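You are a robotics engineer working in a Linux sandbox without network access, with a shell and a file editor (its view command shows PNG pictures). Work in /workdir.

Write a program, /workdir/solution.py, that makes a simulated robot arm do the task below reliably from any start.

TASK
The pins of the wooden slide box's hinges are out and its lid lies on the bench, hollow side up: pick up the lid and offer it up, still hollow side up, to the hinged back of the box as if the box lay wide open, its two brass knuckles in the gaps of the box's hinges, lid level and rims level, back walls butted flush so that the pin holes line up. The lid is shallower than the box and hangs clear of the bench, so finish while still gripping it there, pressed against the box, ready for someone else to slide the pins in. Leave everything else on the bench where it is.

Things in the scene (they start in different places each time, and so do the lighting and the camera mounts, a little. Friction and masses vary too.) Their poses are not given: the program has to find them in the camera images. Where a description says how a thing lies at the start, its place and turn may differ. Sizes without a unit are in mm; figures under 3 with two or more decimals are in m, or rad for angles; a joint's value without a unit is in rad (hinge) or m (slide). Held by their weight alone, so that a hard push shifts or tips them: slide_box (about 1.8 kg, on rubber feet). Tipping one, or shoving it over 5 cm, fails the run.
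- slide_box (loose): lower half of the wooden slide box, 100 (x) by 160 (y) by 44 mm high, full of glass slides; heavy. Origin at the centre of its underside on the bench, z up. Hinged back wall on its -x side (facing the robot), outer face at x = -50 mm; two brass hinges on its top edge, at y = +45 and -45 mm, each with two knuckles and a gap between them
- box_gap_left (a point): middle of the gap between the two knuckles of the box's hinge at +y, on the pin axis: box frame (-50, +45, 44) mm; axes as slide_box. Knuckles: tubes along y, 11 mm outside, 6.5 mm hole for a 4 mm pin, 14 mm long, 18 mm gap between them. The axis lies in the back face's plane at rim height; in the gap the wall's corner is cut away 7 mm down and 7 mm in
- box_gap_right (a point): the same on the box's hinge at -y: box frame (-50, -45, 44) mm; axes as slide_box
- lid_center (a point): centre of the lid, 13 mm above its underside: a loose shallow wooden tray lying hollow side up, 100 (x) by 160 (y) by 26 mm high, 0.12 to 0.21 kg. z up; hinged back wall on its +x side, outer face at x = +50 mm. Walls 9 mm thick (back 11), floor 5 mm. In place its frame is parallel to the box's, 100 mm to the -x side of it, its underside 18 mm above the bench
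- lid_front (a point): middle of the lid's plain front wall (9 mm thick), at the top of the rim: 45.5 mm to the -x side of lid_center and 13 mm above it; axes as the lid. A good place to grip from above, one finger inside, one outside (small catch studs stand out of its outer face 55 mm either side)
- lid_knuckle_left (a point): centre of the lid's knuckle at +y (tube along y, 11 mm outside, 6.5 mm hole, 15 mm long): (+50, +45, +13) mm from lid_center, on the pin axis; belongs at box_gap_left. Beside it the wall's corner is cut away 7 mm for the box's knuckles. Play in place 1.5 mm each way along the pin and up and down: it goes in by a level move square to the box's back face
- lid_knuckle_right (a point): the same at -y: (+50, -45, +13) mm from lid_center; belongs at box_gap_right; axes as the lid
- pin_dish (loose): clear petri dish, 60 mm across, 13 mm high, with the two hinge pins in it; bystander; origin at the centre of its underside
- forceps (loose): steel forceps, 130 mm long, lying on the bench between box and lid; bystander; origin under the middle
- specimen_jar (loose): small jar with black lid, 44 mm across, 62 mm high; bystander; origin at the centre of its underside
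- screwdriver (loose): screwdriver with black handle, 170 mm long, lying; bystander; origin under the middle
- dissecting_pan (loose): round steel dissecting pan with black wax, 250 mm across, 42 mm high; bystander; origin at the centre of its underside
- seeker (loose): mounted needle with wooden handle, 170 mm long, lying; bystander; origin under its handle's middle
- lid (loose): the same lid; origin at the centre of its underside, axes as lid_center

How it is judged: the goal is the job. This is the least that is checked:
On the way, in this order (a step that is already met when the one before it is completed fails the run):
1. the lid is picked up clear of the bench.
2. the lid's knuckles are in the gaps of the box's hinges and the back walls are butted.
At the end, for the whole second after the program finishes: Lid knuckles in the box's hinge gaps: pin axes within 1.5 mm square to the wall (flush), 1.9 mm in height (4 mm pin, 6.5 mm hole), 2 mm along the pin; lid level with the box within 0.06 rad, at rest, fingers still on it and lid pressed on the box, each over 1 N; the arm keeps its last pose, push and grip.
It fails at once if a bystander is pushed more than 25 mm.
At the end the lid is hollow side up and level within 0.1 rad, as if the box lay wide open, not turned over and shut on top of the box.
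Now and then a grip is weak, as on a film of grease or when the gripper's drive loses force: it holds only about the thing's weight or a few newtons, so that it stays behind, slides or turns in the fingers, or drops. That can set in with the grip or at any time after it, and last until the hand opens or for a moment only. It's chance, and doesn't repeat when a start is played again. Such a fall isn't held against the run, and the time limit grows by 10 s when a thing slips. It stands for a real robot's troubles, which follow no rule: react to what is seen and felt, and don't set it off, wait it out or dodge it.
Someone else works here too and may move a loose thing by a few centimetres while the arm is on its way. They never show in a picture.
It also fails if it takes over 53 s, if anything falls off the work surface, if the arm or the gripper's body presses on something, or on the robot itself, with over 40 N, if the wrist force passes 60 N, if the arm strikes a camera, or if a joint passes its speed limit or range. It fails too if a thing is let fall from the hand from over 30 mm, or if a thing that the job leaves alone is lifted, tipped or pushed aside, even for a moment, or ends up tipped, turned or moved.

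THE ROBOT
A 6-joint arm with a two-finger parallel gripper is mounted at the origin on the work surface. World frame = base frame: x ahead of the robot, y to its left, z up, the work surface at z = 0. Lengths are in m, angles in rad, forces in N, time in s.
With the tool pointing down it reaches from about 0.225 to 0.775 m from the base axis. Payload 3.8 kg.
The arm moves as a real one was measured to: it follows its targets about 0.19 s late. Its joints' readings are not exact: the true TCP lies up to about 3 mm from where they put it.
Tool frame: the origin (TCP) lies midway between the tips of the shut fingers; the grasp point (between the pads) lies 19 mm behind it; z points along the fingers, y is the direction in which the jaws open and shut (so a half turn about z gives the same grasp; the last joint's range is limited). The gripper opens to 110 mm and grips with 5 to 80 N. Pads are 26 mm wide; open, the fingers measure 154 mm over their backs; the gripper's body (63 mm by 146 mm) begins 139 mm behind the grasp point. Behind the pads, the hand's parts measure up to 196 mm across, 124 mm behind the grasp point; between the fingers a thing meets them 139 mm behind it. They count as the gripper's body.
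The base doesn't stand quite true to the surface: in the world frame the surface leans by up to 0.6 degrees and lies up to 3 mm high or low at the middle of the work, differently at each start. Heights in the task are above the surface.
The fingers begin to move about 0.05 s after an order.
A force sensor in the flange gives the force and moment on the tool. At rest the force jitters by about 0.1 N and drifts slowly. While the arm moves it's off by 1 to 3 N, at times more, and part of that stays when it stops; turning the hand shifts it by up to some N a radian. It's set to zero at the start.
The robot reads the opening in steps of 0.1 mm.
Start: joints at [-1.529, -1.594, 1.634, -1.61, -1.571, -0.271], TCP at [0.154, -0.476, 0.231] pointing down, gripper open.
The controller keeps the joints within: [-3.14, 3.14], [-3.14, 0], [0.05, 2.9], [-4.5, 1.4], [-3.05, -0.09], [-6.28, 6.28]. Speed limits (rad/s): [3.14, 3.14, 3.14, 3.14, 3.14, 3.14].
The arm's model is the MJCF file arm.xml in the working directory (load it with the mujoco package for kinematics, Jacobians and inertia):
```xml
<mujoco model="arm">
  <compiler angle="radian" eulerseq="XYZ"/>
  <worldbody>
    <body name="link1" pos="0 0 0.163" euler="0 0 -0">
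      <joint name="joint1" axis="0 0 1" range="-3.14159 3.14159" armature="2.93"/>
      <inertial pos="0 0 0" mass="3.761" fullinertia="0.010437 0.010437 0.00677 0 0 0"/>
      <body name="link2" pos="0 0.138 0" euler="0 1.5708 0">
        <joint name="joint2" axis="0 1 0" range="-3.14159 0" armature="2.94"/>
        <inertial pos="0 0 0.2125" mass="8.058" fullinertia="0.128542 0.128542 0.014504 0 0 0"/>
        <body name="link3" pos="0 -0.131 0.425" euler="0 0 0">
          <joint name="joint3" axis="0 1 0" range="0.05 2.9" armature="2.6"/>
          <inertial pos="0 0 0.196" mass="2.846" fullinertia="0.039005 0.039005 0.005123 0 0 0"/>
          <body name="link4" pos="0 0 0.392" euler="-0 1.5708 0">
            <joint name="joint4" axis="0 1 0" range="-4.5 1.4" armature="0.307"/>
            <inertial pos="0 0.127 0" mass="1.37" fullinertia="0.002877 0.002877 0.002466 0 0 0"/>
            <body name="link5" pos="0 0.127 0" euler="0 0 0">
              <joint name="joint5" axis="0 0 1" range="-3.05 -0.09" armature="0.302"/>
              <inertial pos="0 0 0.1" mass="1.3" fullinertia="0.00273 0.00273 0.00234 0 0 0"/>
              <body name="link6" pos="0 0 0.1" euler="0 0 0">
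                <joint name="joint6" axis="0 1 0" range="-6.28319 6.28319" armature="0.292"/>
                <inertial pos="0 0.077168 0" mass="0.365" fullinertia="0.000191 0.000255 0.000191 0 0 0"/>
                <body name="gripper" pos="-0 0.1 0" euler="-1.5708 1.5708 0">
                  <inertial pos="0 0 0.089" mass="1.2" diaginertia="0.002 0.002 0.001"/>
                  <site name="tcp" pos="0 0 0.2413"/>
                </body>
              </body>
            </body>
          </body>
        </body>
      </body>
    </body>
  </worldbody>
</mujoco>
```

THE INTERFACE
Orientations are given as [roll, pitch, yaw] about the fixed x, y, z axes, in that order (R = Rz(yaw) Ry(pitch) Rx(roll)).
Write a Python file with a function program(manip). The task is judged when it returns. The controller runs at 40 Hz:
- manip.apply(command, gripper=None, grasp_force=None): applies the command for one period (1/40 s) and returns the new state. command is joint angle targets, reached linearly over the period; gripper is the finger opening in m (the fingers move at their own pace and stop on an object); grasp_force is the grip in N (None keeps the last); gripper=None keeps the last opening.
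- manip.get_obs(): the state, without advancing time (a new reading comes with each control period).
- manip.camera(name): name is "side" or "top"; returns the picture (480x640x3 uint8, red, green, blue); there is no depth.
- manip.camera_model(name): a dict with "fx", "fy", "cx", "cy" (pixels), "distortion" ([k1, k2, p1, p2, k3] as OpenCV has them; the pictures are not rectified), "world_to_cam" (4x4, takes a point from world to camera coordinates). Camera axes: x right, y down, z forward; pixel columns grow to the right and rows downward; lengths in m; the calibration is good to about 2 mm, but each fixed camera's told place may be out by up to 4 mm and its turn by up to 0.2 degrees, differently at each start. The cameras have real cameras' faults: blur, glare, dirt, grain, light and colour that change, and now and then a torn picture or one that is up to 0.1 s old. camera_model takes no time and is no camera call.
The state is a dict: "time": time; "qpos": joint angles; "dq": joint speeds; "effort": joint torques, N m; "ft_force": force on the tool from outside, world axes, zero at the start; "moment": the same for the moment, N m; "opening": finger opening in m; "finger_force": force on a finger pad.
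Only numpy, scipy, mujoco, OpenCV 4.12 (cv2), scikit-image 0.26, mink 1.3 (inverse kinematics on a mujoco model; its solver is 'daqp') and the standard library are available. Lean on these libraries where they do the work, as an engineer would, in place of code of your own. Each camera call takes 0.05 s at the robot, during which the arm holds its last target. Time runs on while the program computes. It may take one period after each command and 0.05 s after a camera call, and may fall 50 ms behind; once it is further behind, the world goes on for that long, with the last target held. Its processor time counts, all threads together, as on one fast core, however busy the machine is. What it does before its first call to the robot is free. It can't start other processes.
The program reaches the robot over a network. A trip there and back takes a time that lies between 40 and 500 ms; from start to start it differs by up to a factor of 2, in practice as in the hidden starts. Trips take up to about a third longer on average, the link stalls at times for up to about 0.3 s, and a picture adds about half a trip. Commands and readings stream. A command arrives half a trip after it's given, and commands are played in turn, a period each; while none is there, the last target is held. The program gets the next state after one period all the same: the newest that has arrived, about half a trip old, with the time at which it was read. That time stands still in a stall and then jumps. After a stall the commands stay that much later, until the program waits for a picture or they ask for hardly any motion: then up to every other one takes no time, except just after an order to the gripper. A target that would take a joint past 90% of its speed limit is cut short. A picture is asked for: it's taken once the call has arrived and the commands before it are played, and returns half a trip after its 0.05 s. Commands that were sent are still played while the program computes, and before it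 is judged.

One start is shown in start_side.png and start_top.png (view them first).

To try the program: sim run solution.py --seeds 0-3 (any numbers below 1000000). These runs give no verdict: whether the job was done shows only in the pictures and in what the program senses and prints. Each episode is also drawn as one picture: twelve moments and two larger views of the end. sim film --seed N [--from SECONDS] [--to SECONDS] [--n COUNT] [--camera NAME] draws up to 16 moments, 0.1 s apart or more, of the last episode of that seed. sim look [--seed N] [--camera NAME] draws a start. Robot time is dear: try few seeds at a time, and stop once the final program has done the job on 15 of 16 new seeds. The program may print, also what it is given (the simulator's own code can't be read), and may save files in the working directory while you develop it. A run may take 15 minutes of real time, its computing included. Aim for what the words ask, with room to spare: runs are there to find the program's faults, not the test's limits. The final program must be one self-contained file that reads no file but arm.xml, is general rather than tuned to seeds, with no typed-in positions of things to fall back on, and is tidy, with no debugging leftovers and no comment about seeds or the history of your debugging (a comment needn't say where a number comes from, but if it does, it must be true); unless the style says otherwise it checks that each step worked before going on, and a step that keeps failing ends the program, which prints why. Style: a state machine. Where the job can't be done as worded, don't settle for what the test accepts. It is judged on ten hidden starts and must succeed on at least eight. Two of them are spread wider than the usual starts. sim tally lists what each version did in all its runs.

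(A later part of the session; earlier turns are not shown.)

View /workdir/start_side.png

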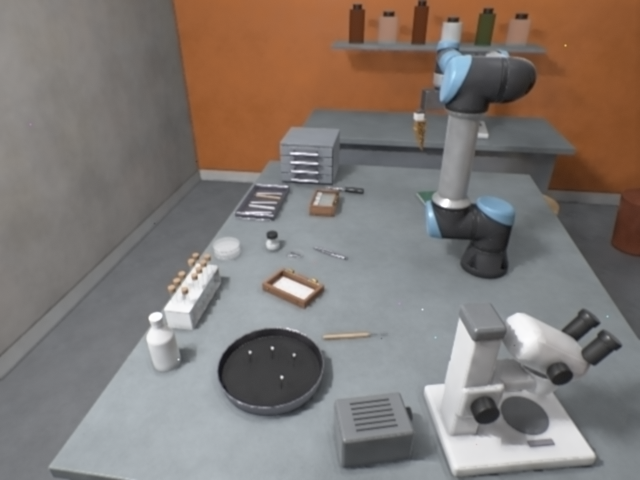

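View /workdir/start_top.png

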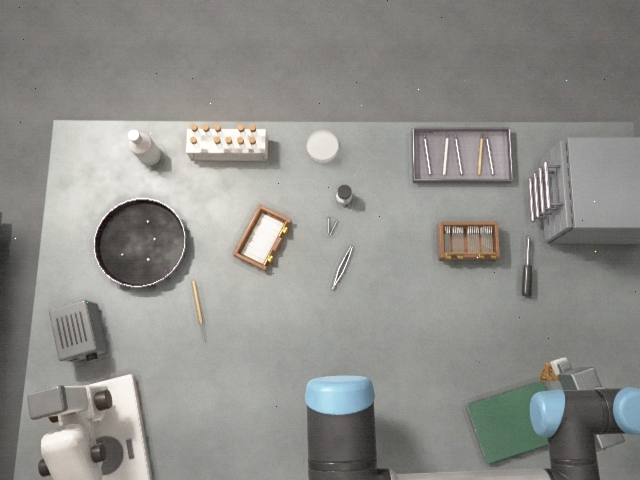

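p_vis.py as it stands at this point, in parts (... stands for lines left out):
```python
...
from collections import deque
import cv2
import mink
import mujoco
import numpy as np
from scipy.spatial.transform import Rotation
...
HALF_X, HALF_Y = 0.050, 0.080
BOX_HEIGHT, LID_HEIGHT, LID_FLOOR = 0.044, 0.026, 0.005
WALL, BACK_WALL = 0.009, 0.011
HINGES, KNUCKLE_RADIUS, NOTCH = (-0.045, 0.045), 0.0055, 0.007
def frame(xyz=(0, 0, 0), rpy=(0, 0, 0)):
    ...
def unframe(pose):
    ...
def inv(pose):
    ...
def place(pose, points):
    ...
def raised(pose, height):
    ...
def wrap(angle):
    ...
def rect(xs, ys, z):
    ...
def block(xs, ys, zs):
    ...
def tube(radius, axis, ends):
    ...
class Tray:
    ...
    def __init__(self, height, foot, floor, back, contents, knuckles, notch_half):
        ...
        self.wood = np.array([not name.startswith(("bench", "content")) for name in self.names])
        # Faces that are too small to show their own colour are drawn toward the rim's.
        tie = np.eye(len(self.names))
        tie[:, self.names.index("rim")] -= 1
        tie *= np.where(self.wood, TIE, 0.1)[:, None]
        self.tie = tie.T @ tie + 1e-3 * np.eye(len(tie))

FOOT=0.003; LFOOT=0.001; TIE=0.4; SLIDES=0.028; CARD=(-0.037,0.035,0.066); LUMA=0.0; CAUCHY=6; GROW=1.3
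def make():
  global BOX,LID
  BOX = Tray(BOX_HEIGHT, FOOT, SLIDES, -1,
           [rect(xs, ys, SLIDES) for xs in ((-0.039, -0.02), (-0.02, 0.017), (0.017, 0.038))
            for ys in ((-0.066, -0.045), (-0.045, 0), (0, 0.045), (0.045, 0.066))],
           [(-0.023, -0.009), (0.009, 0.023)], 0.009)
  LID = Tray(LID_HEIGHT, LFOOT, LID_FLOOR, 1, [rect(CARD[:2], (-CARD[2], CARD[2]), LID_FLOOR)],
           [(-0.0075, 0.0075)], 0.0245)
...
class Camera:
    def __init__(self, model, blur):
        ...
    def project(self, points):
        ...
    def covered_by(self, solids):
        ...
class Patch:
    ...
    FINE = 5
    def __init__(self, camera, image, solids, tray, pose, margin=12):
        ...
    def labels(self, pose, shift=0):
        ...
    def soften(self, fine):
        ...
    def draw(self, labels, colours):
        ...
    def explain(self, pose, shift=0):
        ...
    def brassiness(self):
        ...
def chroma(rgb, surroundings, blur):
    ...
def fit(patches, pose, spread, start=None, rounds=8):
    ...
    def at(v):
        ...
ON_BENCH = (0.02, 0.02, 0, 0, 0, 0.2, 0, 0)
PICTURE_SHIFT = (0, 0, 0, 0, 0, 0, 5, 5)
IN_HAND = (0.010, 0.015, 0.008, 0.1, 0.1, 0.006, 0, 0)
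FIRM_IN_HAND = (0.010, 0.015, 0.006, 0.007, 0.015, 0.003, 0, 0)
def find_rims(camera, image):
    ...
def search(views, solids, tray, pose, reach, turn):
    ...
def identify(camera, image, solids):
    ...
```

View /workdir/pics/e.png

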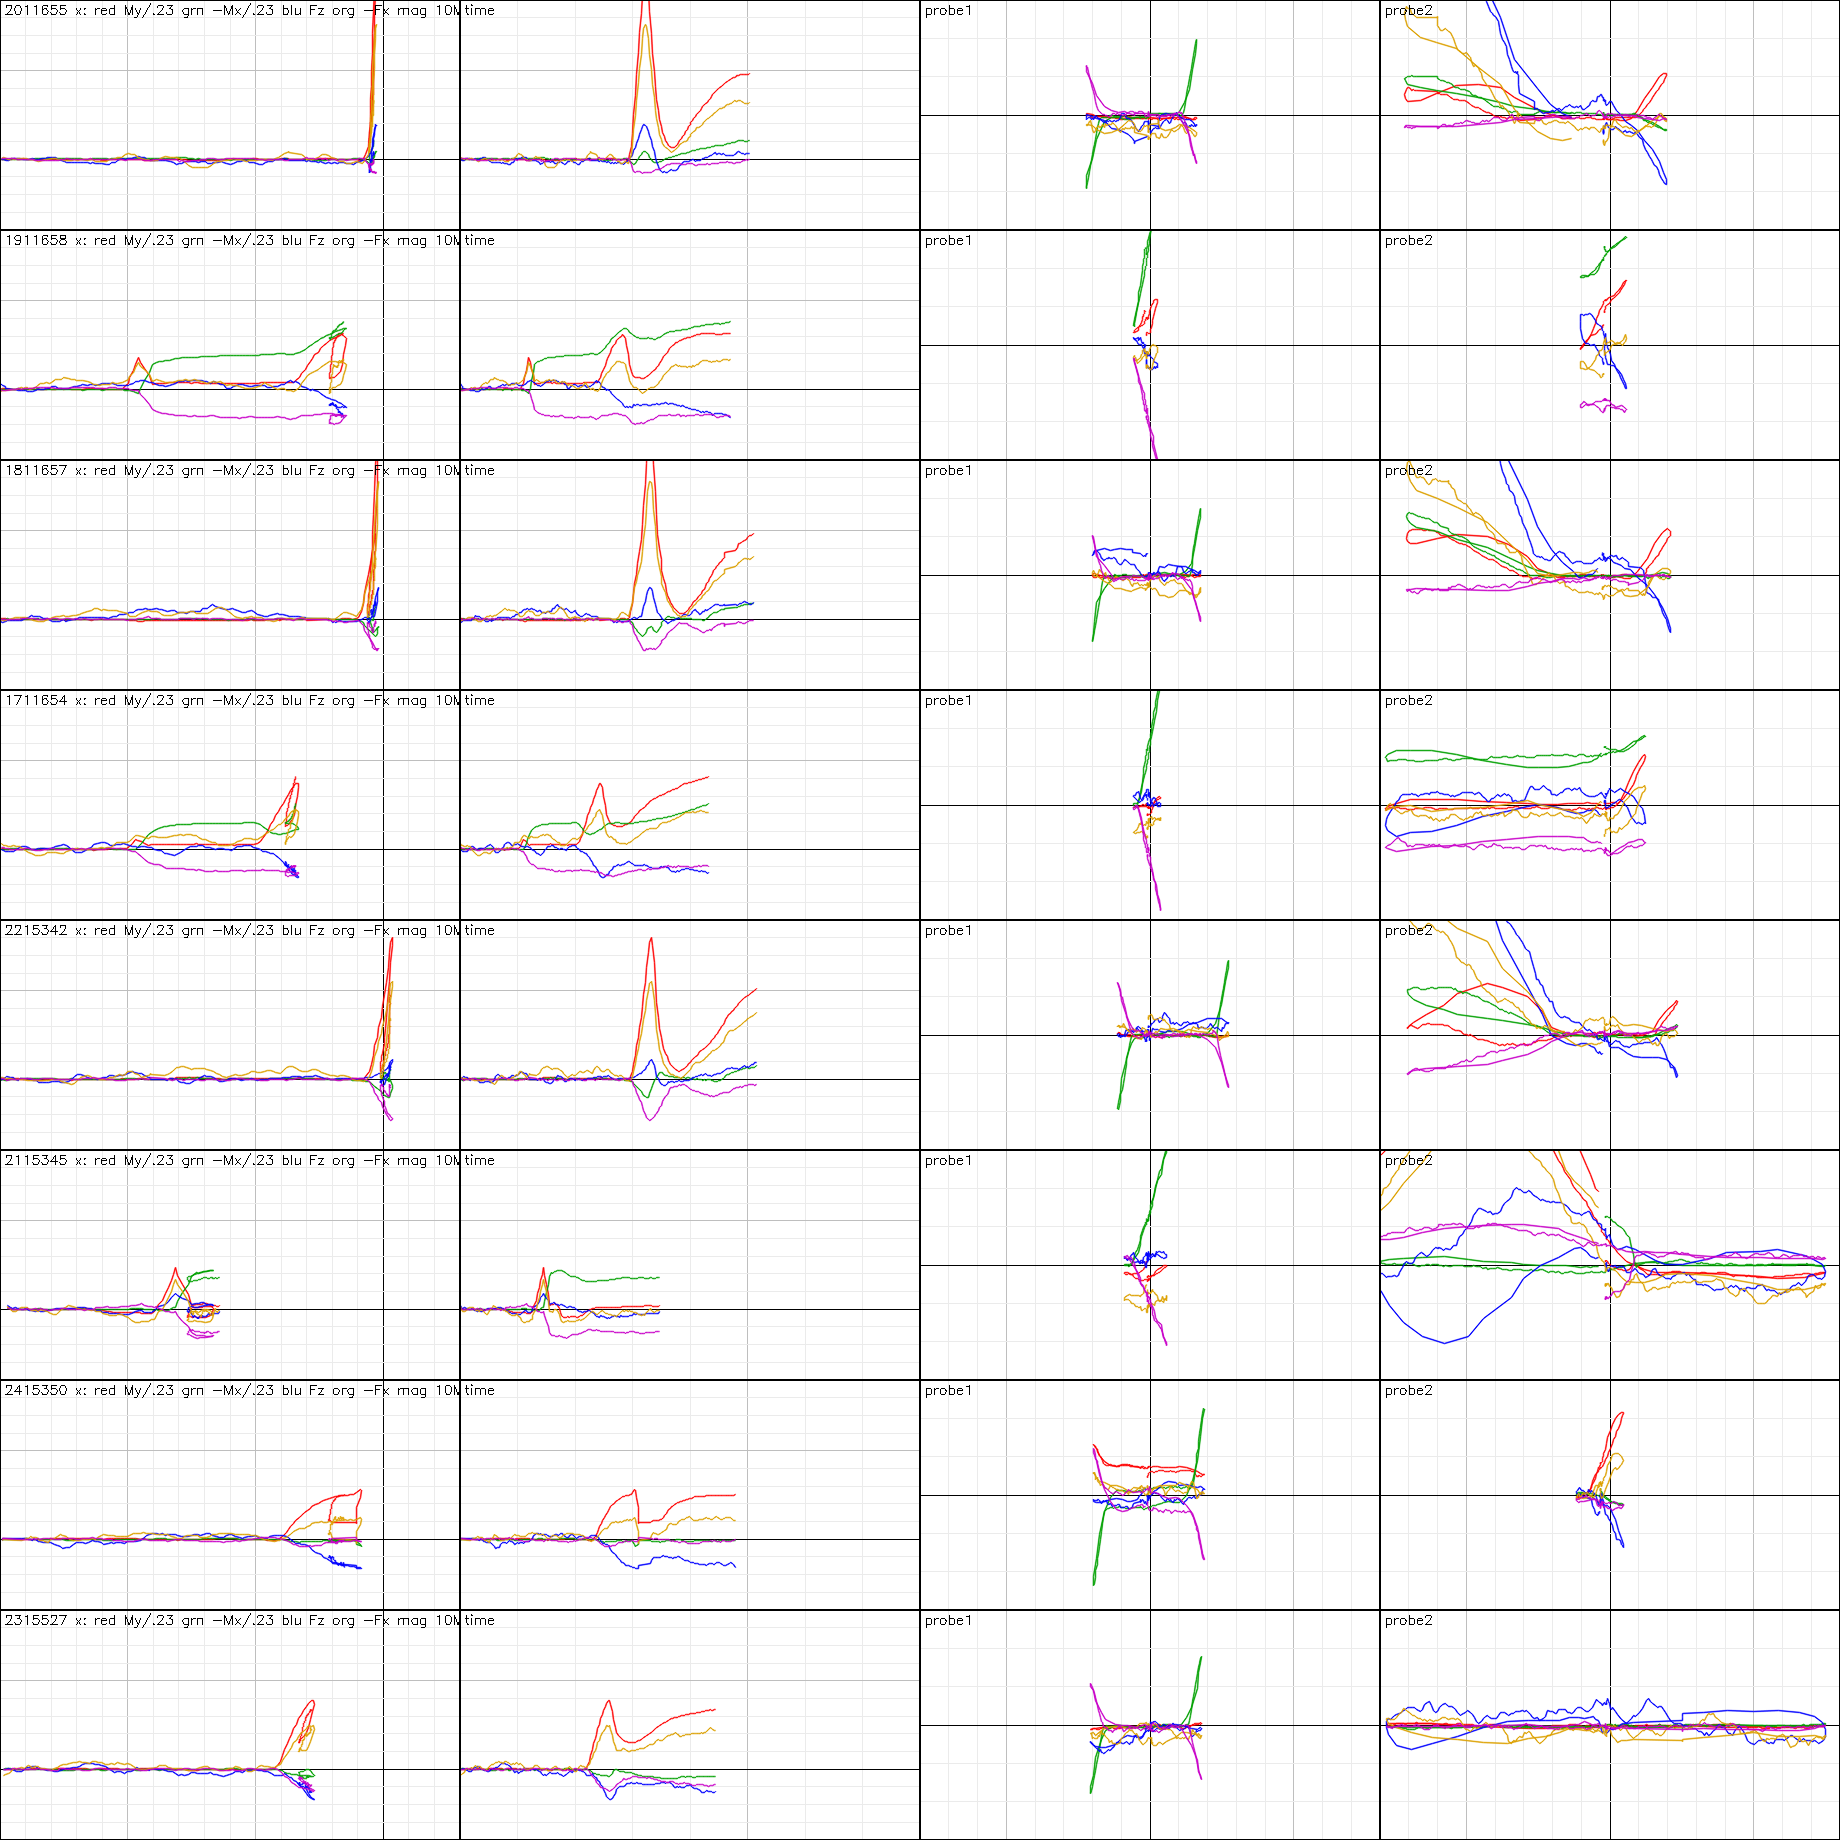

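```bash
cd /workdir; cat > t7.py <<'E'
import os; os.environ['OPENBLAS_NUM_THREADS']='1'
import pickle,glob,time,sys
import p_vis as V
from p_vis import *
np.set_printoptions(precision=1,suppress=True,linewidth=200,floatmode='fixed',sign=' ')
TR={2011655:(-.5,-.3,-.9),1911658:(-.5,-2,-3),1811657:(-.5,-.1,-.5),1711654:(-.5,-1.9,-4.5),2215342:(0,.8,-.2),2115345:(-.5,-2,-4.5),2415350:(-.5,0,-3.3),2315527:(-.5,-.1,-3.5)}
Hh=np.array([.05,0,.026])
D={k:pickle.load(open(f'data/r{k}.pkl','rb')) for k in TR}
def run(verbose=False,sag=0.015,spread=FIRM_IN_HAND,bt=1.5,bs=2.5,**kw):
    old={k:getattr(V,k) for k in kw}
    for k in kw: setattr(V,k,kw[k])
    V.make(); R=[]; rows=[]
    for k,d in D.items():
        S=[s for s in d['shots'] if s['tag']=='align'][:2]; cams=[Camera(d['cm']['top'],bt),Camera(d['cm']['side'],bs)]
        views=[(c,s['im'].astype(np.float32)) for c,s in zip(cams,S)]; s=S[0]; cams[1].shift=s['shift']
        Htrue=d['box']@frame(np.array(TR[k])*1e-3+(-.1,0,.018))@d['grip']
        g=frame(s['grip'][:3,3],(0,-sag,0))@frame(rpy=(0,0,unframe(s['grip'])[5])); ex=s['pose']@inv(g)
        start=s['pose']@inv(d['grip'])
        so=s['solids']+[place(ex,V.LID.points)]
        box,_=fit([Patch(*views[0],so,V.BOX,s['box'])],s['box'],ON_BENCH)
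        pb=Patch(*views[1],so,V.BOX,box); cams[1].shift=cams[1].shift+fit([pb],box,PICTURE_SHIFT)[1]
        so=s['solids']+[place(box,V.BOX.points)]
        P=[Patch(*v,so,V.LID,start) for v in views]; r=[]
        for sp in (IN_HAND,spread):
            lid,_=fit(P,ex,sp,start=start); L=inv(box@frame((-.1,0,.018)))@Htrue@inv(s['pose'])@lid
            r+=[*(place(L,Hh)-Hh)*1e3,*unframe(inv(ex)@lid)[3:]*1e3]
        r.append((place(inv(box@frame((-.1,0,.018)))@Htrue@inv(g),Hh)-Hh)[2]*1e3-s['bench']*1e3)
        R.append(r)
        if verbose:
            print(k,box[:2,3]*1e3,np.array(r),P[0].sd*1e3); row=[]
            for p,T in((P[0],lid),(P[1],lid),(pb,box)):
                p.explain(T); m=p.draw(p.labels(T),p.colours); w=lambda a:(a[...,0]-a[...,1])/(p.colours[:,0]-p.colours[:,1])[p.tray.names.index('rim')]
                for a in(w(p.colour)*170+30,w(m)*170+30,128+w(p.colour-m)*600):
                    a=np.dstack([a]*3); a[~p.used]*=[1,.6,.6]; row.append(cv2.resize(a.clip(0,255).astype(np.uint8),(200,180),interpolation=cv2.INTER_NEAREST))
            rows.append(np.hstack(row))
    if verbose: cv2.imwrite('pics/e.png',np.vstack(rows))
    R=np.array(R); print(kw,spread,'\n  mean',R.mean(0),'\n  sd  ',R.std(0))
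    for k in kw: setattr(V,k,old[k])
if __name__=='__main__':
    run(True); run(GROW=2); run(GROW=2.6);run(TIE=.1);run(TIE=1.5)
E
python t7.py
```

View /workdir/pics/e.png

```text
2011655 [ 654.5  161.9] [ -0.2  -0.0  -1.3  25.0 -13.3   6.8  -0.5  -0.4  -0.5   3.1  -4.6   1.7   1.3] [ 0.4  0.4  0.5  5.4  7.5  2.5]
1911658 [ 628.5 -157.4] [-0.5 -1.8 -2.8 -3.2 39.5  8.9 -0.7 -1.7 -2.0 -0.2 19.8  6.8 -1.2] [ 0.2  0.2  0.6  5.1  9.3  1.9]
1811657 [ 679.1  201.7] [-0.5 -0.0 -0.4 -2.3 -8.2  7.9 -0.5 -0.1 -0.2 -2.5 -7.3  4.7  2.2] [ 0.3  0.3  0.4  4.1  5.7  2.2]
1711654 [ 621.9 -145.6] [  0.1  -1.8  -4.5 -19.6  28.5  11.9  -0.5  -1.7  -3.7  -6.3   7.5   5.7  -1.7] [  0.3   0.3   0.7   5.2  10.1   2.3]
2215342 [ 577.2  204.3] [ -0.3   0.9   0.7  57.3 -52.9   2.6  -0.2   0.7   1.1  10.9 -11.7   0.9  -0.8] [ 0.2  0.2  0.6  5.7  9.6  2.1]
2115345 [ 573.4 -220.1] [-0.2 -1.9 -4.3 -3.9  9.8  8.8 -0.4 -2.0 -4.0 -2.9  6.7  5.0 -4.4] [ 0.3  0.3  0.4  4.1  7.1  2.2]
2415350 [ 512.3  290.6] [-0.7  0.0 -2.6 28.2 -6.7  7.5 -0.6 -0.0 -2.7 13.7  1.1  4.5  2.0] [ 0.2  0.2  0.5  4.4  9.2  1.9]
2315527 [ 598.7 -107.2] [ -0.7  -0.1  -2.1  24.0 -31.5  12.2  -0.8  -0.1  -2.1   5.4 -14.7   8.1  -2.2] [ 0.2  0.1  0.7  5.4  9.5  1.5]
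{} (0.01, 0.015, 0.006, 0.007, 0.015, 0.003, 0, 0) 
  mean [-0.4 -0.6 -2.2 13.2 -4.3  8.3 -0.5 -0.7 -1.8  2.7 -0.4  4.7 -0.6] 
  sd   [  0.3   1.0   1.7  23.2  28.3   2.8   0.2   0.9   1.7   6.6  10.7   2.3   2.1]
{'GROW': 2} (0.01, 0.015, 0.006, 0.007, 0.015, 0.003, 0, 0) 
  mean [-0.4 -0.6 -2.0 13.0 -5.4  8.6 -0.6 -0.7 -1.7  2.6 -0.9  4.6 -0.6] 
  sd   [  0.3   1.0   1.5  23.1  25.0   3.5   0.2   0.9   1.6   6.2  10.5   2.4   2.1]
{'GROW': 2.6} (0.01, 0.015, 0.006, 0.007, 0.015, 0.003, 0, 0) 
  mean [-0.5 -0.6 -1.9 13.1 -7.8  8.6 -0.6 -0.7 -1.8  2.8 -0.7  4.3 -0.6] 
  sd   [  0.3   0.9   1.2  24.2  22.3   4.0   0.2   0.9   1.5   5.9  10.1   2.6   2.1]
{'TIE': 0.1} (0.01, 0.015, 0.006, 0.007, 0.015, 0.003, 0, 0) 
  mean [-0.6 -0.5 -1.6  5.2  0.4  8.8 -0.6 -0.7 -1.7  1.8  2.2  5.2 -0.6] 
  sd   [  0.4   0.9   1.6  20.6  20.0   3.1   0.2   0.8   1.8   6.2  10.8   2.4   2.1]
{'TIE': 1.5} (0.01, 0.015, 0.006, 0.007, 0.015, 0.003, 0, 0) 
  mean [ -0.7  -0.7  -1.1  13.7 -21.4   7.4  -0.6  -0.8  -1.4   3.2  -7.5   3.6  -0.6] 
  sd   [  0.3   0.8   1.4  18.2  27.3   3.9   0.2   0.9   1.2   5.7  12.2   2.1   2.1]
```

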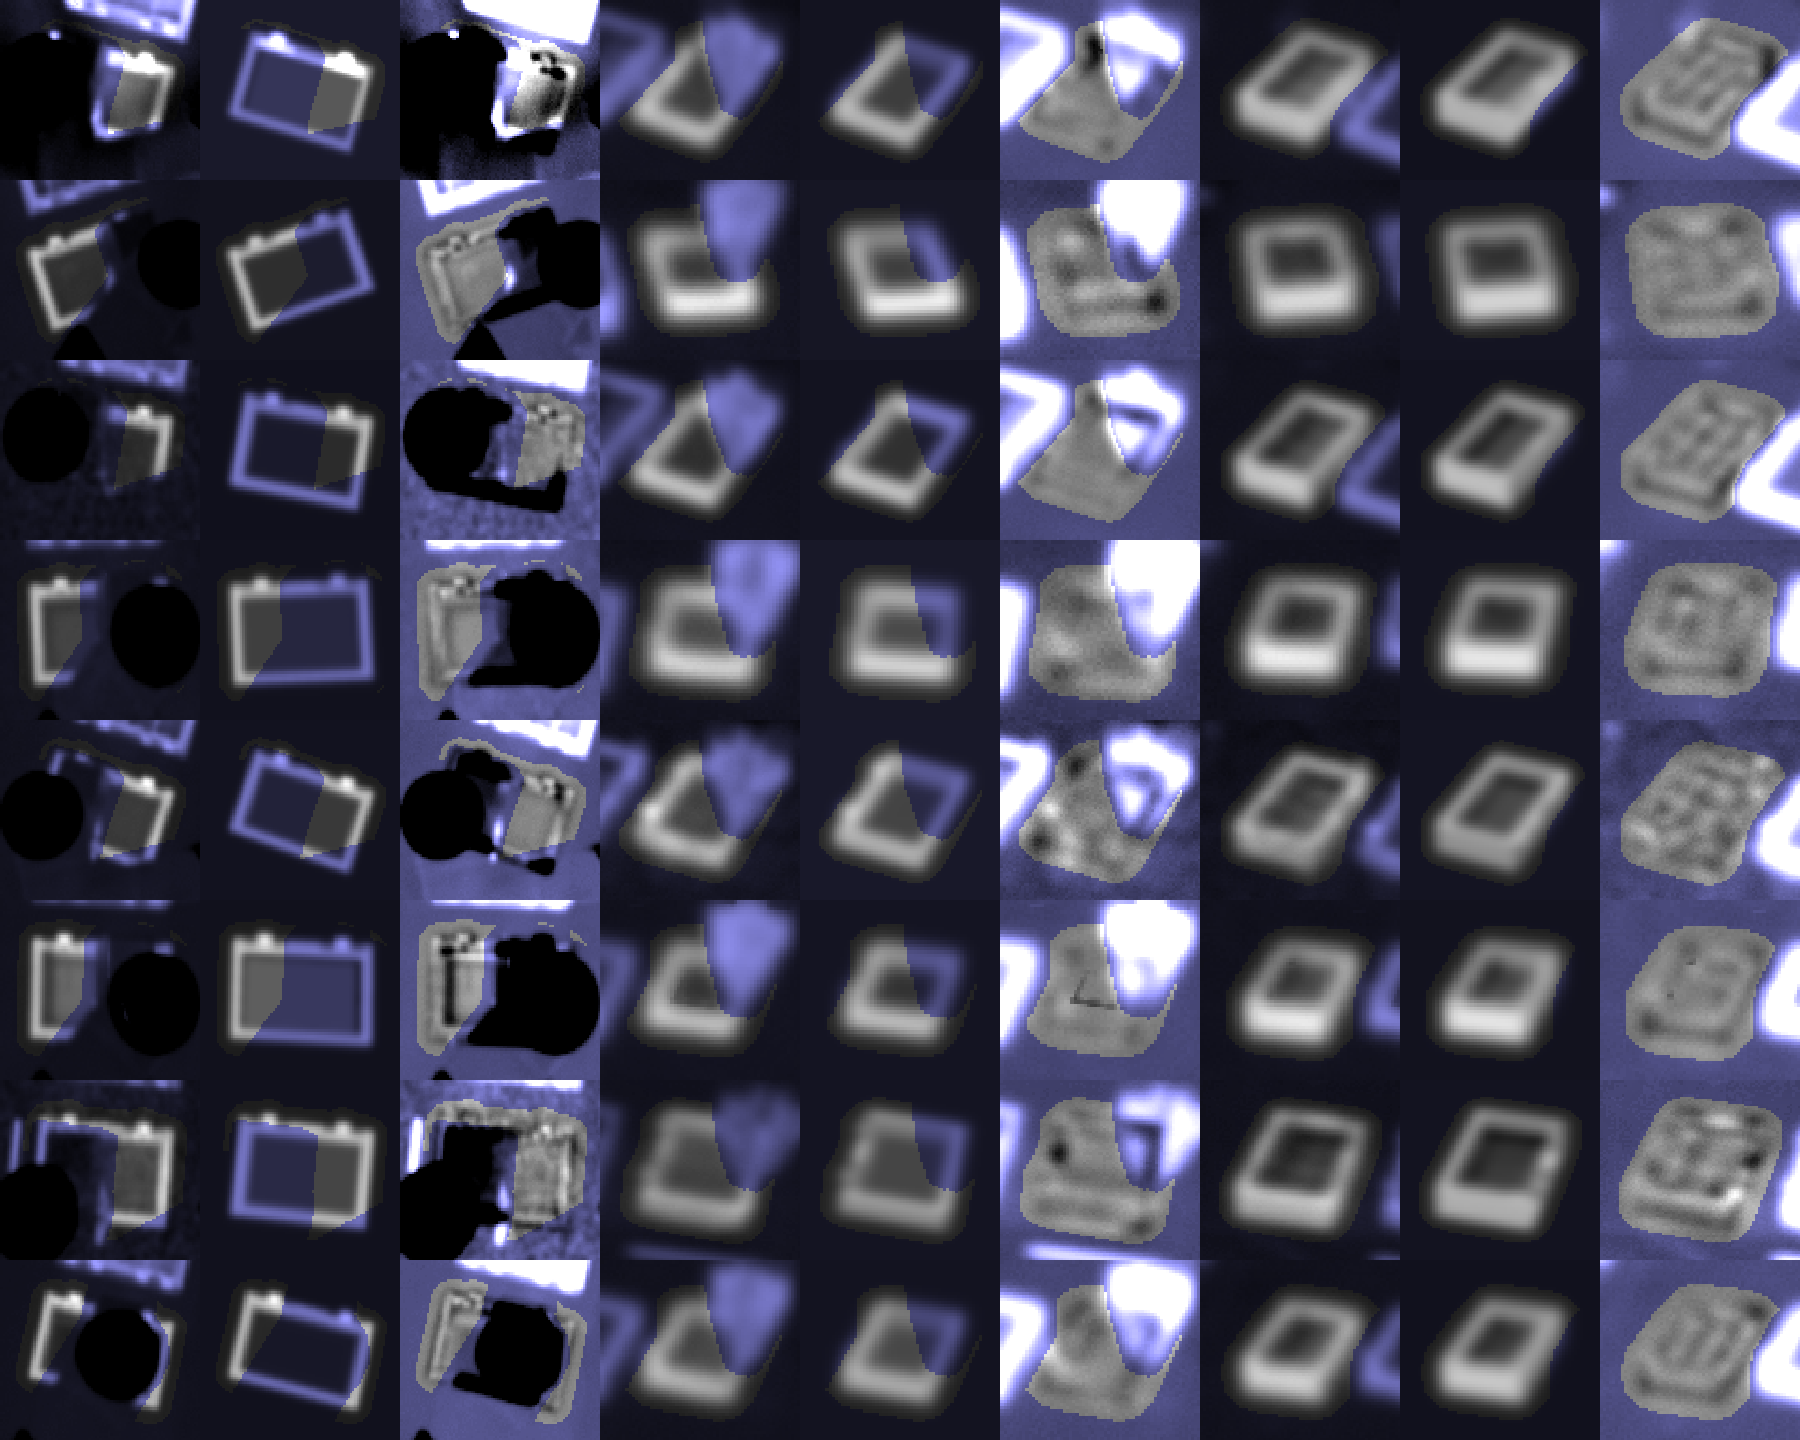

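```bash
cd /workdir; cat > t8.py <<'E'
import os; os.environ['OPENBLAS_NUM_THREADS']='1'
import pickle,glob,time,sys
import p_vis as V
from p_vis import *
np.set_printoptions(precision=2,suppress=True,linewidth=200,floatmode='fixed',sign=' ')
poses=pickle.load(open('data/poses.pk','rb'))
D={f:pickle.load(open(f,'rb')) for f in poses}
def run(bt=1.5,**kw):
    old={k:getattr(V,k) for k in kw}
    for k in kw: setattr(V,k,kw[k])
    V.make(); R=[]
    for f,(box,lid) in poses.items():
        d=D[f]; cam=Camera(d['cm']['top'],bt); im=np.mean(d['top'],0).astype(np.float32); r=[]
        for tray,T in((V.LID,lid),(V.BOX,box)):
            p=Patch(cam,im,[],tray,T); T,_=fit([p],T,ON_BENCH); r.append(np.abs(p.residual).mean()*100)
            for s in(1,-1):
                q=Patch(cam,im,[place(T,block((-.08,.08),(-s*.12,s*.02),(0,.03)))],tray,T); T2,_=fit([q],T,(.01,.01,0,0,0,0,0,0)); r+=list(unframe(inv(T)@T2)[:2]*1e3)
        R.append(r)
    R=np.array(R); print(bt,kw,'\n mean',R.mean(0),'\n sd  ',R.std(0))
    for k in kw: setattr(V,k,old[k])
run(); run(1.3); run(1.7); run(TIE=.1); run(TIE=1.5); run(CARD=(-.037,.035,.064)); run(CARD=(-.037,.035,.068)); run(CARD=(-.035,.033,.066));run(CARD=(-.039,.037,.066))
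E
python t8.py
```

```text
1.5 {} 
 mean [ 0.40 -0.13 -0.41 -0.07  0.16  0.64  0.02 -0.29  0.09  0.33] 
 sd   [ 0.08  0.18  0.41  0.18  0.41  0.08  0.29  0.42  0.26  0.49]
1.3 {} 
 mean [ 0.37 -0.14 -0.33 -0.06  0.15  0.62  0.06 -0.12  0.11  0.17] 
 sd   [ 0.08  0.16  0.32  0.12  0.28  0.09  0.20  0.26  0.20  0.41]
1.7 {} 
 mean [ 0.45 -0.13 -0.51 -0.12  0.30  0.68 -0.06 -0.59  0.14  0.47] 
 sd   [ 0.08  0.31  0.47  0.25  0.71  0.09  0.55  0.75  0.35  0.75]
1.5 {'TIE': 0.1} 
 mean [ 0.39 -0.11 -0.36 -0.03  0.15  0.64 -0.01 -0.39  0.03  0.25] 
 sd   [ 0.08  0.20  0.40  0.19  0.36  0.08  0.33  0.53  0.24  0.43]
1.5 {'TIE': 1.5} 
 mean [ 0.47 -0.00 -0.61  0.04  0.25  0.69  0.26 -0.27  0.50  0.52] 
 sd   [ 0.08  0.33  0.34  0.26  0.38  0.09  0.29  0.37  0.46  0.61]
1.5 {'CARD': (-0.037, 0.035, 0.064)} 
 mean [ 0.40 -0.15 -0.16 -0.10  0.12  0.64  0.02 -0.29  0.09  0.33] 
 sd   [ 0.08  0.19  0.72  0.22  0.53  0.08  0.29  0.42  0.26  0.49]
1.5 {'CARD': (-0.037, 0.035, 0.068)} 
 mean [ 0.42 -0.11 -0.78 -0.05  0.31  0.64  0.02 -0.29  0.09  0.33] 
 sd   [ 0.08  0.22  0.73  0.18  0.56  0.08  0.29  0.42  0.26  0.49]
1.5 {'CARD': (-0.035, 0.033, 0.066)} 
 mean [ 0.41 -0.07 -0.63 -0.08  0.23  0.64  0.02 -0.29  0.09  0.33] 
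 sd   [ 0.08  0.23  0.53  0.15  0.50  0.08  0.29  0.42  0.26  0.49]
1.5 {'CARD': (-0.039, 0.037, 0.066)} 
 mean [ 0.41 -0.17 -0.26 -0.09  0.11  0.64  0.02 -0.29  0.09  0.33] 
 sd   [ 0.08  0.20  0.56  0.17  0.36  0.08  0.29  0.42  0.26  0.49]
```

```bash
cd /workdir; cat > t9.py <<'E'
from t7 import *
S=(0.01, 0.015, 0.006, 0.007, 0.012, 0.008, 0, 0)
for kw in (dict(),dict(bt=1.3),dict(bt=1.1),dict(bt=1.3,bs=2.2),dict(bt=1.3,bs=2.8),dict(bt=1.3,FOOT=0),dict(bt=1.3,LFOOT=0),dict(bt=1.3,LFOOT=0.0025),dict(bt=1.3,SLIDES=.036),dict(bt=1.3,SLIDES=.02),dict(bt=1.3,CARD=(-.038,.036,.065)),dict(bt=1.3,CAUCHY=2),dict(bt=1.3,CAUCHY=30)):
    print(kw); run(spread=S,**{'GROW':2,**kw})
E
python t9.py | grep -v '(0.01'
```

```text
{}
  mean [-0.4 -0.6 -2.0 13.0 -5.4  8.6 -0.5 -0.5 -1.7  3.4 -2.4  9.0 -0.6] 
  sd   [  0.3   1.0   1.5  23.1  25.0   3.5   0.3   0.8   1.5   6.3   8.4   4.4   2.1]
{'bt': 1.3}
  mean [-0.5 -0.5 -1.7  9.8 -2.2  8.5 -0.5 -0.5 -1.7  3.5 -1.5  8.9 -0.6] 
  sd   [  0.2   0.6   1.7  18.1  21.5   4.8   0.3   0.6   1.4   6.9   7.8   5.9   2.1]
{'bt': 1.1}
  mean [-0.5 -0.4 -2.1 11.7  0.8  9.2 -0.5 -0.4 -1.9  5.1  1.8  9.4 -0.6] 
  sd   [  0.2   0.4   1.1  15.5  21.6   4.1   0.2   0.4   1.4   7.2   9.2   5.0   2.1]
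{'bt': 1.3, 'bs': 2.2}
  mean [-0.5 -0.5 -2.2  9.2 -0.1  8.6 -0.5 -0.4 -2.0  3.5 -0.5  9.4 -0.6] 
  sd   [  0.2   0.7   1.5  18.1  20.0   4.5   0.3   0.6   1.3   7.4   6.7   5.4   2.1]
{'bt': 1.3, 'bs': 2.8}
  mean [-0.5 -0.5 -1.4  9.4 -1.5  7.9 -0.5 -0.5 -1.4  2.8 -1.7  8.2 -0.6] 
  sd   [  0.3   0.6   1.8  19.8  20.8   4.9   0.2   0.6   1.5   6.1   8.3   6.2   2.1]
{'bt': 1.3, 'FOOT': 0}
  mean [-0.3 -0.4 -3.5 10.4 -4.5  9.3 -0.3 -0.4 -3.5  3.9 -2.3  9.9 -0.6] 
  sd   [  0.3   0.8   1.7  19.6  21.5   4.5   0.3   0.8   1.7   6.7   6.8   5.5   2.1]
{'bt': 1.3, 'LFOOT': 0}
  mean [-0.6 -0.5 -1.2 10.4 -1.5  8.2 -0.5 -0.5 -1.2  4.4 -1.6  8.7 -0.6] 
  sd   [  0.3   0.5   1.5  19.1  21.5   4.8   0.2   0.5   1.5   6.9   7.7   5.7   2.1]
{'bt': 1.3, 'LFOOT': 0.0025}
  mean [-0.4 -0.5 -2.5  8.7 -1.5  9.1 -0.4 -0.4 -2.5  2.9 -0.6  9.5 -0.6] 
  sd   [  0.2   0.7   1.5  20.3  20.1   4.6   0.3   0.7   1.3   6.5   8.7   5.6   2.1]
{'bt': 1.3, 'SLIDES': 0.036}
  mean [-0.4 -0.5 -1.6 10.9 -5.3  8.8 -0.4 -0.5 -1.5  3.8 -1.8  8.9 -0.6] 
  sd   [  0.3   0.7   1.5  20.1  21.2   4.8   0.2   0.6   1.5   6.5   7.2   6.0   2.1]
{'bt': 1.3, 'SLIDES': 0.02}
  mean [-0.5 -0.4 -2.0  9.5 -1.4  8.3 -0.5 -0.4 -1.9  3.5 -0.6  8.8 -0.6] 
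  sd   [  0.2   0.6   1.4  19.8  21.9   4.5   0.3   0.6   1.3   6.8   7.9   5.4   2.1]
{'bt': 1.3, 'CARD': (-0.038, 0.036, 0.065)}
  mean [-0.4 -0.7 -2.7  8.5  8.0  9.1 -0.5 -0.6 -2.4  3.6  1.9  9.7 -0.6] 
  sd   [  0.2   0.7   1.3  15.1  23.5   4.2   0.2   0.6   1.1   6.2   9.4   4.6   2.1]
{'bt': 1.3, 'CAUCHY': 2}
  mean [-0.5 -0.5 -1.9 11.1 -1.2  7.9 -0.5 -0.5 -1.8  2.4 -1.1  8.6 -0.6] 
  sd   [  0.3   0.8   1.3  20.1  19.4   3.8   0.3   0.7   1.4   4.9   5.8   5.2   2.1]
{'bt': 1.3, 'CAUCHY': 30}
  mean [-0.5 -0.4 -1.8 11.1 -3.6  9.6 -0.5 -0.5 -1.7  3.6 -1.1  9.9 -0.6] 
  sd   [  0.2   0.5   1.0  23.0  17.9   4.0   0.2   0.5   1.6   7.6   8.8   5.2   2.1]
```

```bash
cd /workdir; sed -i 's/FOOT=0.003; LFOOT=0.001/FOOT=0.004; LFOOT=0.0/; s/GROW=1.3/GROW=1.7/' p_vis.py; cat > t10.py <<'E'
import os; os.environ['OPENBLAS_NUM_THREADS']='1'
import pickle,glob,time,sys
from p_vis import *
np.set_printoptions(precision=1,suppress=True,linewidth=200,floatmode='fixed',sign=' ')
rows=[]
for f in sorted(glob.glob('data/r*.pkl')):
    d=pickle.load(open(f,'rb')); S=[s for s in d['shots'] if s['tag']=='approach'][:2]; s=S[0]
    cams=[Camera(d['cm']['top'],1.1),Camera(d['cm']['side'],2.5)]; cams[1].shift=s['shift']
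    views=[(c,x['im'].astype(np.float32)) for c,x in zip(cams,S)]; so=s['solids']+[place(s['box'],BOX.points)]
    l=search(views,so,LID,s['lid'],.06,.4); P=[Patch(*v,so,LID,l) for v in views]; l2,_=fit(P,l,ON_BENCH)
    print(f,unframe(inv(s['lid'])@l)*1e3,unframe(inv(s['lid'])@l2)*1e3,unframe(inv(s['lid'])@d['lid'])[:2]*1e3,[round(p.misfit,3) for p in P])
    row=[]
    for p,(c,im) in zip(P,views):
        im=im.astype(np.uint8)[...,::-1].copy(); hid=c.covered_by(so); im[hid]=im[hid]*.7
        x,y=c.project(l2[:3,3])[0].astype(int); o=cv2.resize(im[y-45:y+45,x-55:x+55],None,fx=4,fy=4)
        cv2.polylines(o,[((c.project(place(l2,rect((-.05,.05),(-.08,.08),.026)))-[x-55,y-45]+.5)*4).astype(np.int32)],1,(0,255,0)); row.append(o)
    rows.append(np.hstack(row))
    L=d['log']; t=np.array([l[0] for l in L]); i=np.flatnonzero(t=='probe1'); R=d['box'][:3,:3]
    F=np.array([L[j][3]['ft_force']@R for j in i]); M=np.array([L[j][3]['moment']@R for j in i]); print('   lever y',1/np.polyfit(M[:,0],F[:,1],1)[0],np.polyfit(M[:,0],M[:,2],1)[0])
    i=np.flatnonzero((t=='insert')|(t=='seat'))[60:]; F=np.array([L[j][3]['ft_force']@R for j in i]); M=np.array([L[j][3]['moment']@R for j in i]); print('   x',np.linalg.lstsq(np.c_[F[:,0],F[:,2],np.ones(len(F))],M[:,1])[0]*1e3)
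cv2.imwrite('pics/e.png',np.vstack([np.hstack(rows[i:i+2]) for i in range(0,8,2)]))
E
python t10.py
```

View /workdir/pics/e.png

```text
data/r1711654.pkl [ 5.6 23.5  0.0  0.0  0.0 -0.0] [ 5.5 24.0  0.0  0.0  0.0 -4.4] [  5.4  23.8] [np.float64(0.006), np.float64(0.006)]
   lever y 0.2934248534720805 0.34754066629916497
   x [-258.6 -268.5 -419.7]
data/r1811657.pkl [ 17.2 -15.1   0.0   0.0   0.0  80.0] [ 12.8 -14.5   0.0   0.0   0.0   0.7] [ 12.7 -14.0] [np.float64(0.016), np.float64(0.003)]
   lever y 0.3116455811651226 0.277961139421488
   x [-337.6  -47.8 -192.1]
data/r1911658.pkl [ 0.0 -0.0  0.0  0.0  0.0 -0.0] [-0.2 -0.4  0.0  0.0  0.0  1.2] [-0.3  0.1] [np.float64(0.005), np.float64(0.009)]
   lever y 0.2979260715344369 0.30923549362822755
   x [-290.6 -186.9 -249.1]
data/r2011655.pkl [ 4.5 -4.0  0.0  0.0  0.0 80.0] [  0.1   0.1   0.0   0.0   0.0  13.9] [-0.7 -0.0] [np.float64(0.004), np.float64(0.005)]
   lever y 0.3046247312246882 0.29116553929963734
   x [-327.5  -22.2 -588.8]
data/r2115345.pkl [ 0.0  0.0  0.0  0.0  0.0  0.0] [-0.3 -0.9  0.0  0.0  0.0 -1.2] [-0.5 -0.7] [np.float64(0.007), np.float64(0.004)]
   lever y 0.2797220370565363 0.32084355229701567
   x [-223.4   23.0  333.8]
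data/r2215342.pkl [ 0.0  0.0  0.0  0.0  0.0  0.0] [-0.8 -0.4  0.0  0.0  0.0  1.4] [-0.7 -0.1] [np.float64(0.005), np.float64(0.012)]
   lever y 0.3156086718902708 0.30780558244221806
   x [-349.9  -74.7 -206.3]
data/r2315527.pkl [-2.8 -1.2  0.0  0.0  0.0  0.0] [-0.7 -1.2  0.0  0.0  0.0  6.8] [-1.2 -0.3] [np.float64(0.008), np.float64(0.018)]
   lever y 0.2602582745715546 0.30633676086632655
   x [-294.3 -138.3  -75.1]
data/r2415350.pkl [ 0.0 -0.0  0.0  0.0  0.0  0.0] [-0.5 -0.3  0.0  0.0  0.0 -1.3] [-0.1  0.2] [np.float64(0.034), np.float64(0.013)]
   lever y 0.23547580095980675 0.28546424085849714
   x [-293.0 -176.9  -48.2]
```

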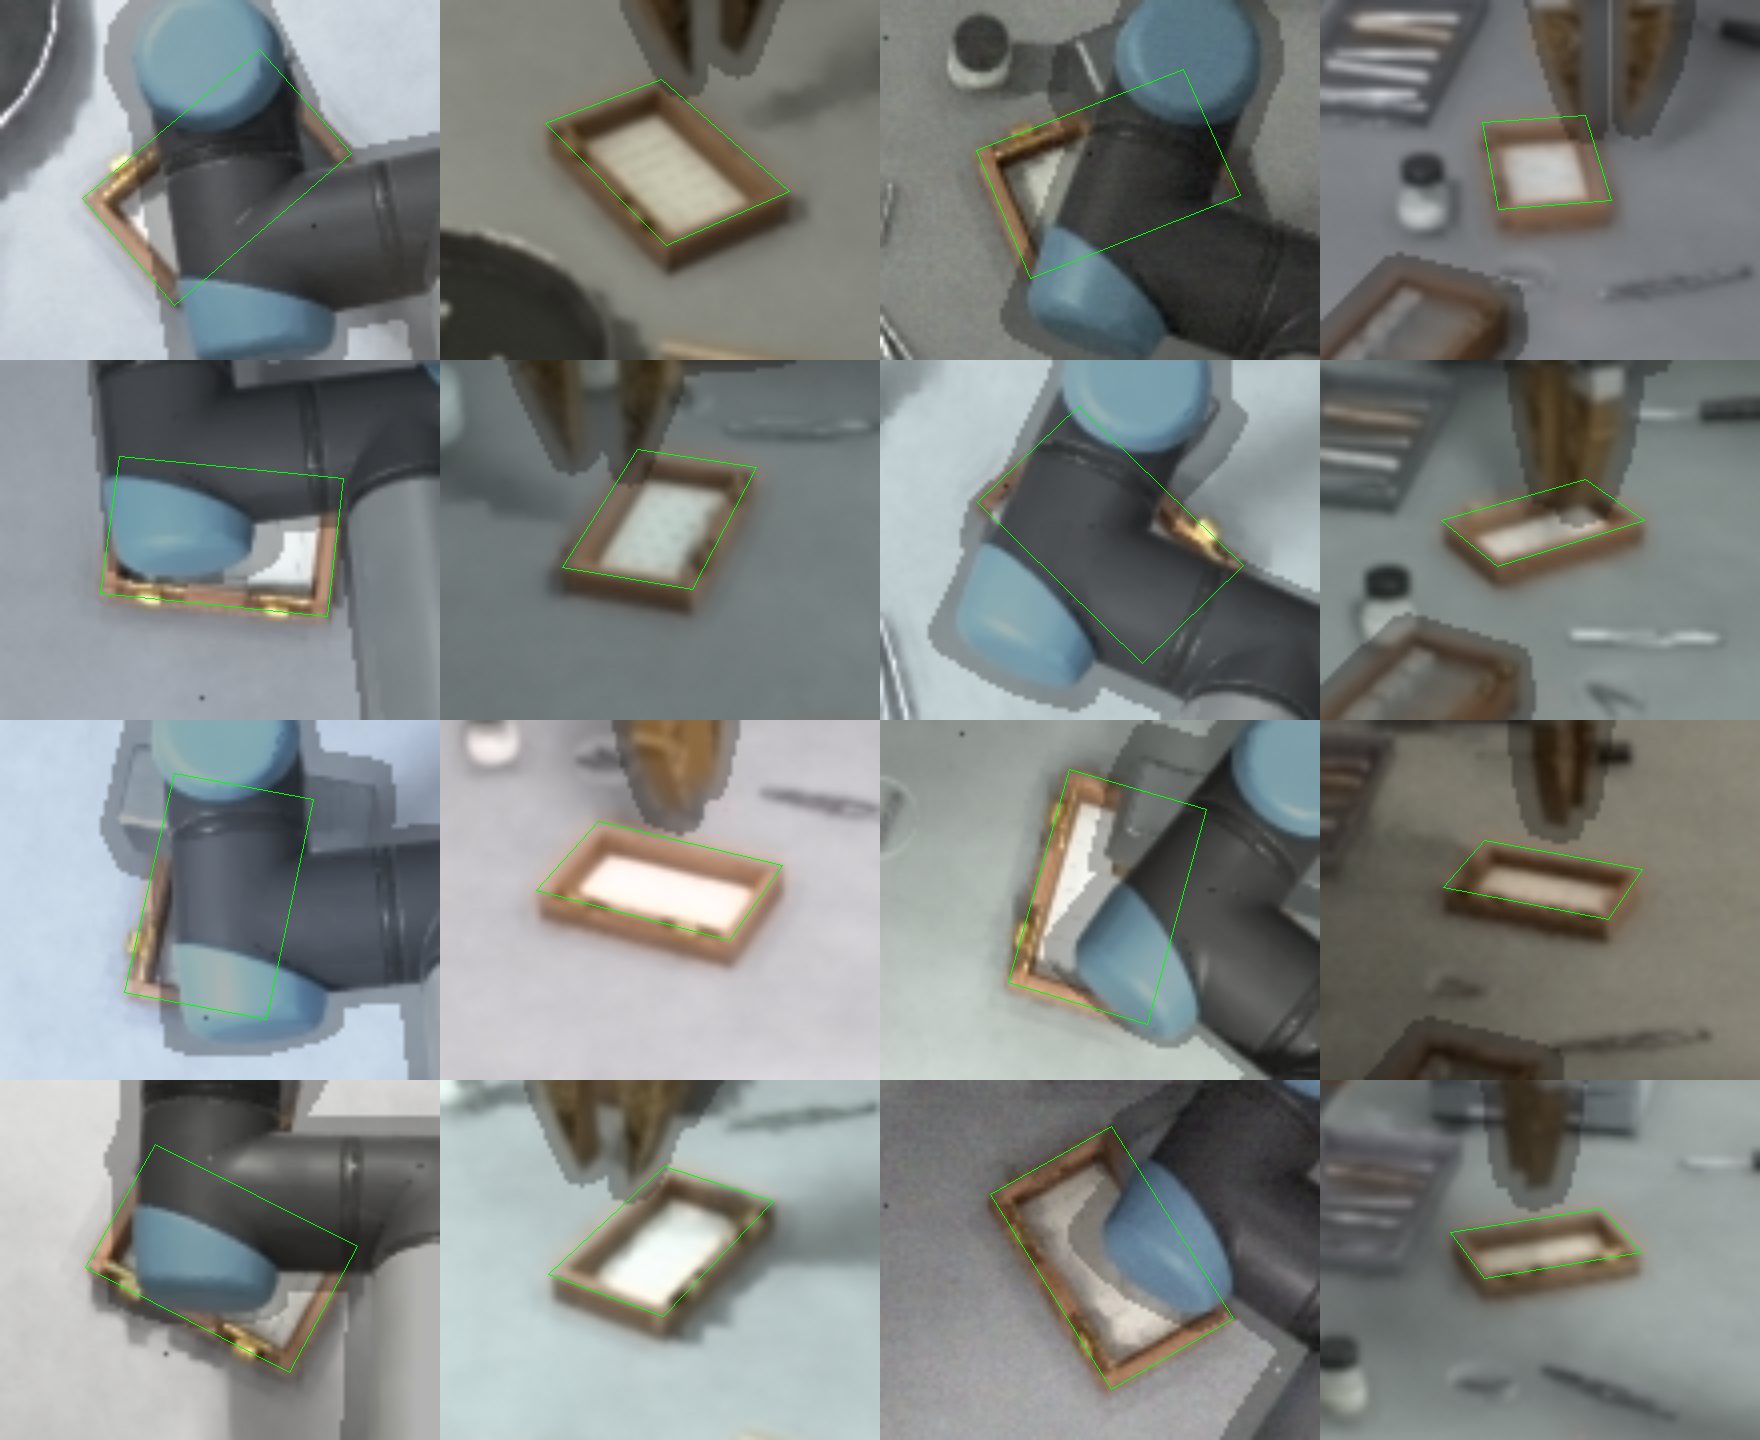

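```bash
cd /workdir; cat > t11.py <<'E'
import pickle,glob,cv2,numpy as np
np.set_printoptions(precision=1,suppress=True,linewidth=200)
def dis(a,b):
    a=a.astype(np.float32);b=b.astype(np.float32)
    d=cv2.resize(a-b*(a.mean()/b.mean()),(80,60),interpolation=cv2.INTER_AREA)
    return abs(d).max()
for f in sorted(glob.glob('data/c*.pkl')):
    d=pickle.load(open(f,'rb'))
    print([np.array([dis(d[n][i],d[n][i-1]) for i in range(3)]) for n in('top','side')], np.array([i.mean() for i in d['top']]))
E
python t11.py
```

```text
[array([6.6, 5.9, 2.2], dtype=float32), array([1.5, 2. , 1.4], dtype=float32)] [166.1 162.  161.6]
[array([11.3,  9.6, 11.9], dtype=float32), array([2.8, 1.2, 3.4], dtype=float32)] [116.7 112.1 113.6]
[array([2.9, 7.7, 7.9], dtype=float32), array([ 4.2, 10.4, 10. ], dtype=float32)] [129.1 125.2 129.1]
[array([4. , 5.4, 3. ], dtype=float32), array([1.1, 4.7, 5.1], dtype=float32)] [170.9 167.3 168.2]
[array([2.8, 4.1, 2.9], dtype=float32), array([2.4, 2.6, 2.8], dtype=float32)] [166.4 166.4 168.3]
[array([17.4, 14.2, 14.5], dtype=float32), array([ 8.1,  8.5, 11.1], dtype=float32)] [140.2 140.8 141.1]
[array([15.3, 11.7, 11.3], dtype=float32), array([10.2, 19.6, 11.2], dtype=float32)] [127.  125.1 126.5]
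[array([3. , 2. , 3.5], dtype=float32), array([ 4. , 10. ,  9.6], dtype=float32)] [161.7 160.4 162.9]
[array([3.3, 1.8, 1.7], dtype=float32), array([2.7, 2.8, 1.1], dtype=float32)] [73.8 73.7 73.7]
[array([17.8, 16.1, 15.7], dtype=float32), array([9.7, 6.6, 3.4], dtype=float32)] [214.5 215.  218.2]
[array([57.8, 50. , 50. ], dtype=float32), array([67.9, 62.3, 59.9], dtype=float32)] [225.1 224.4 222.5]
[array([2.3, 2.3, 2.6], dtype=float32), array([4.6, 2.4, 2.4], dtype=float32)] [175.2 175.8 175.8]
```

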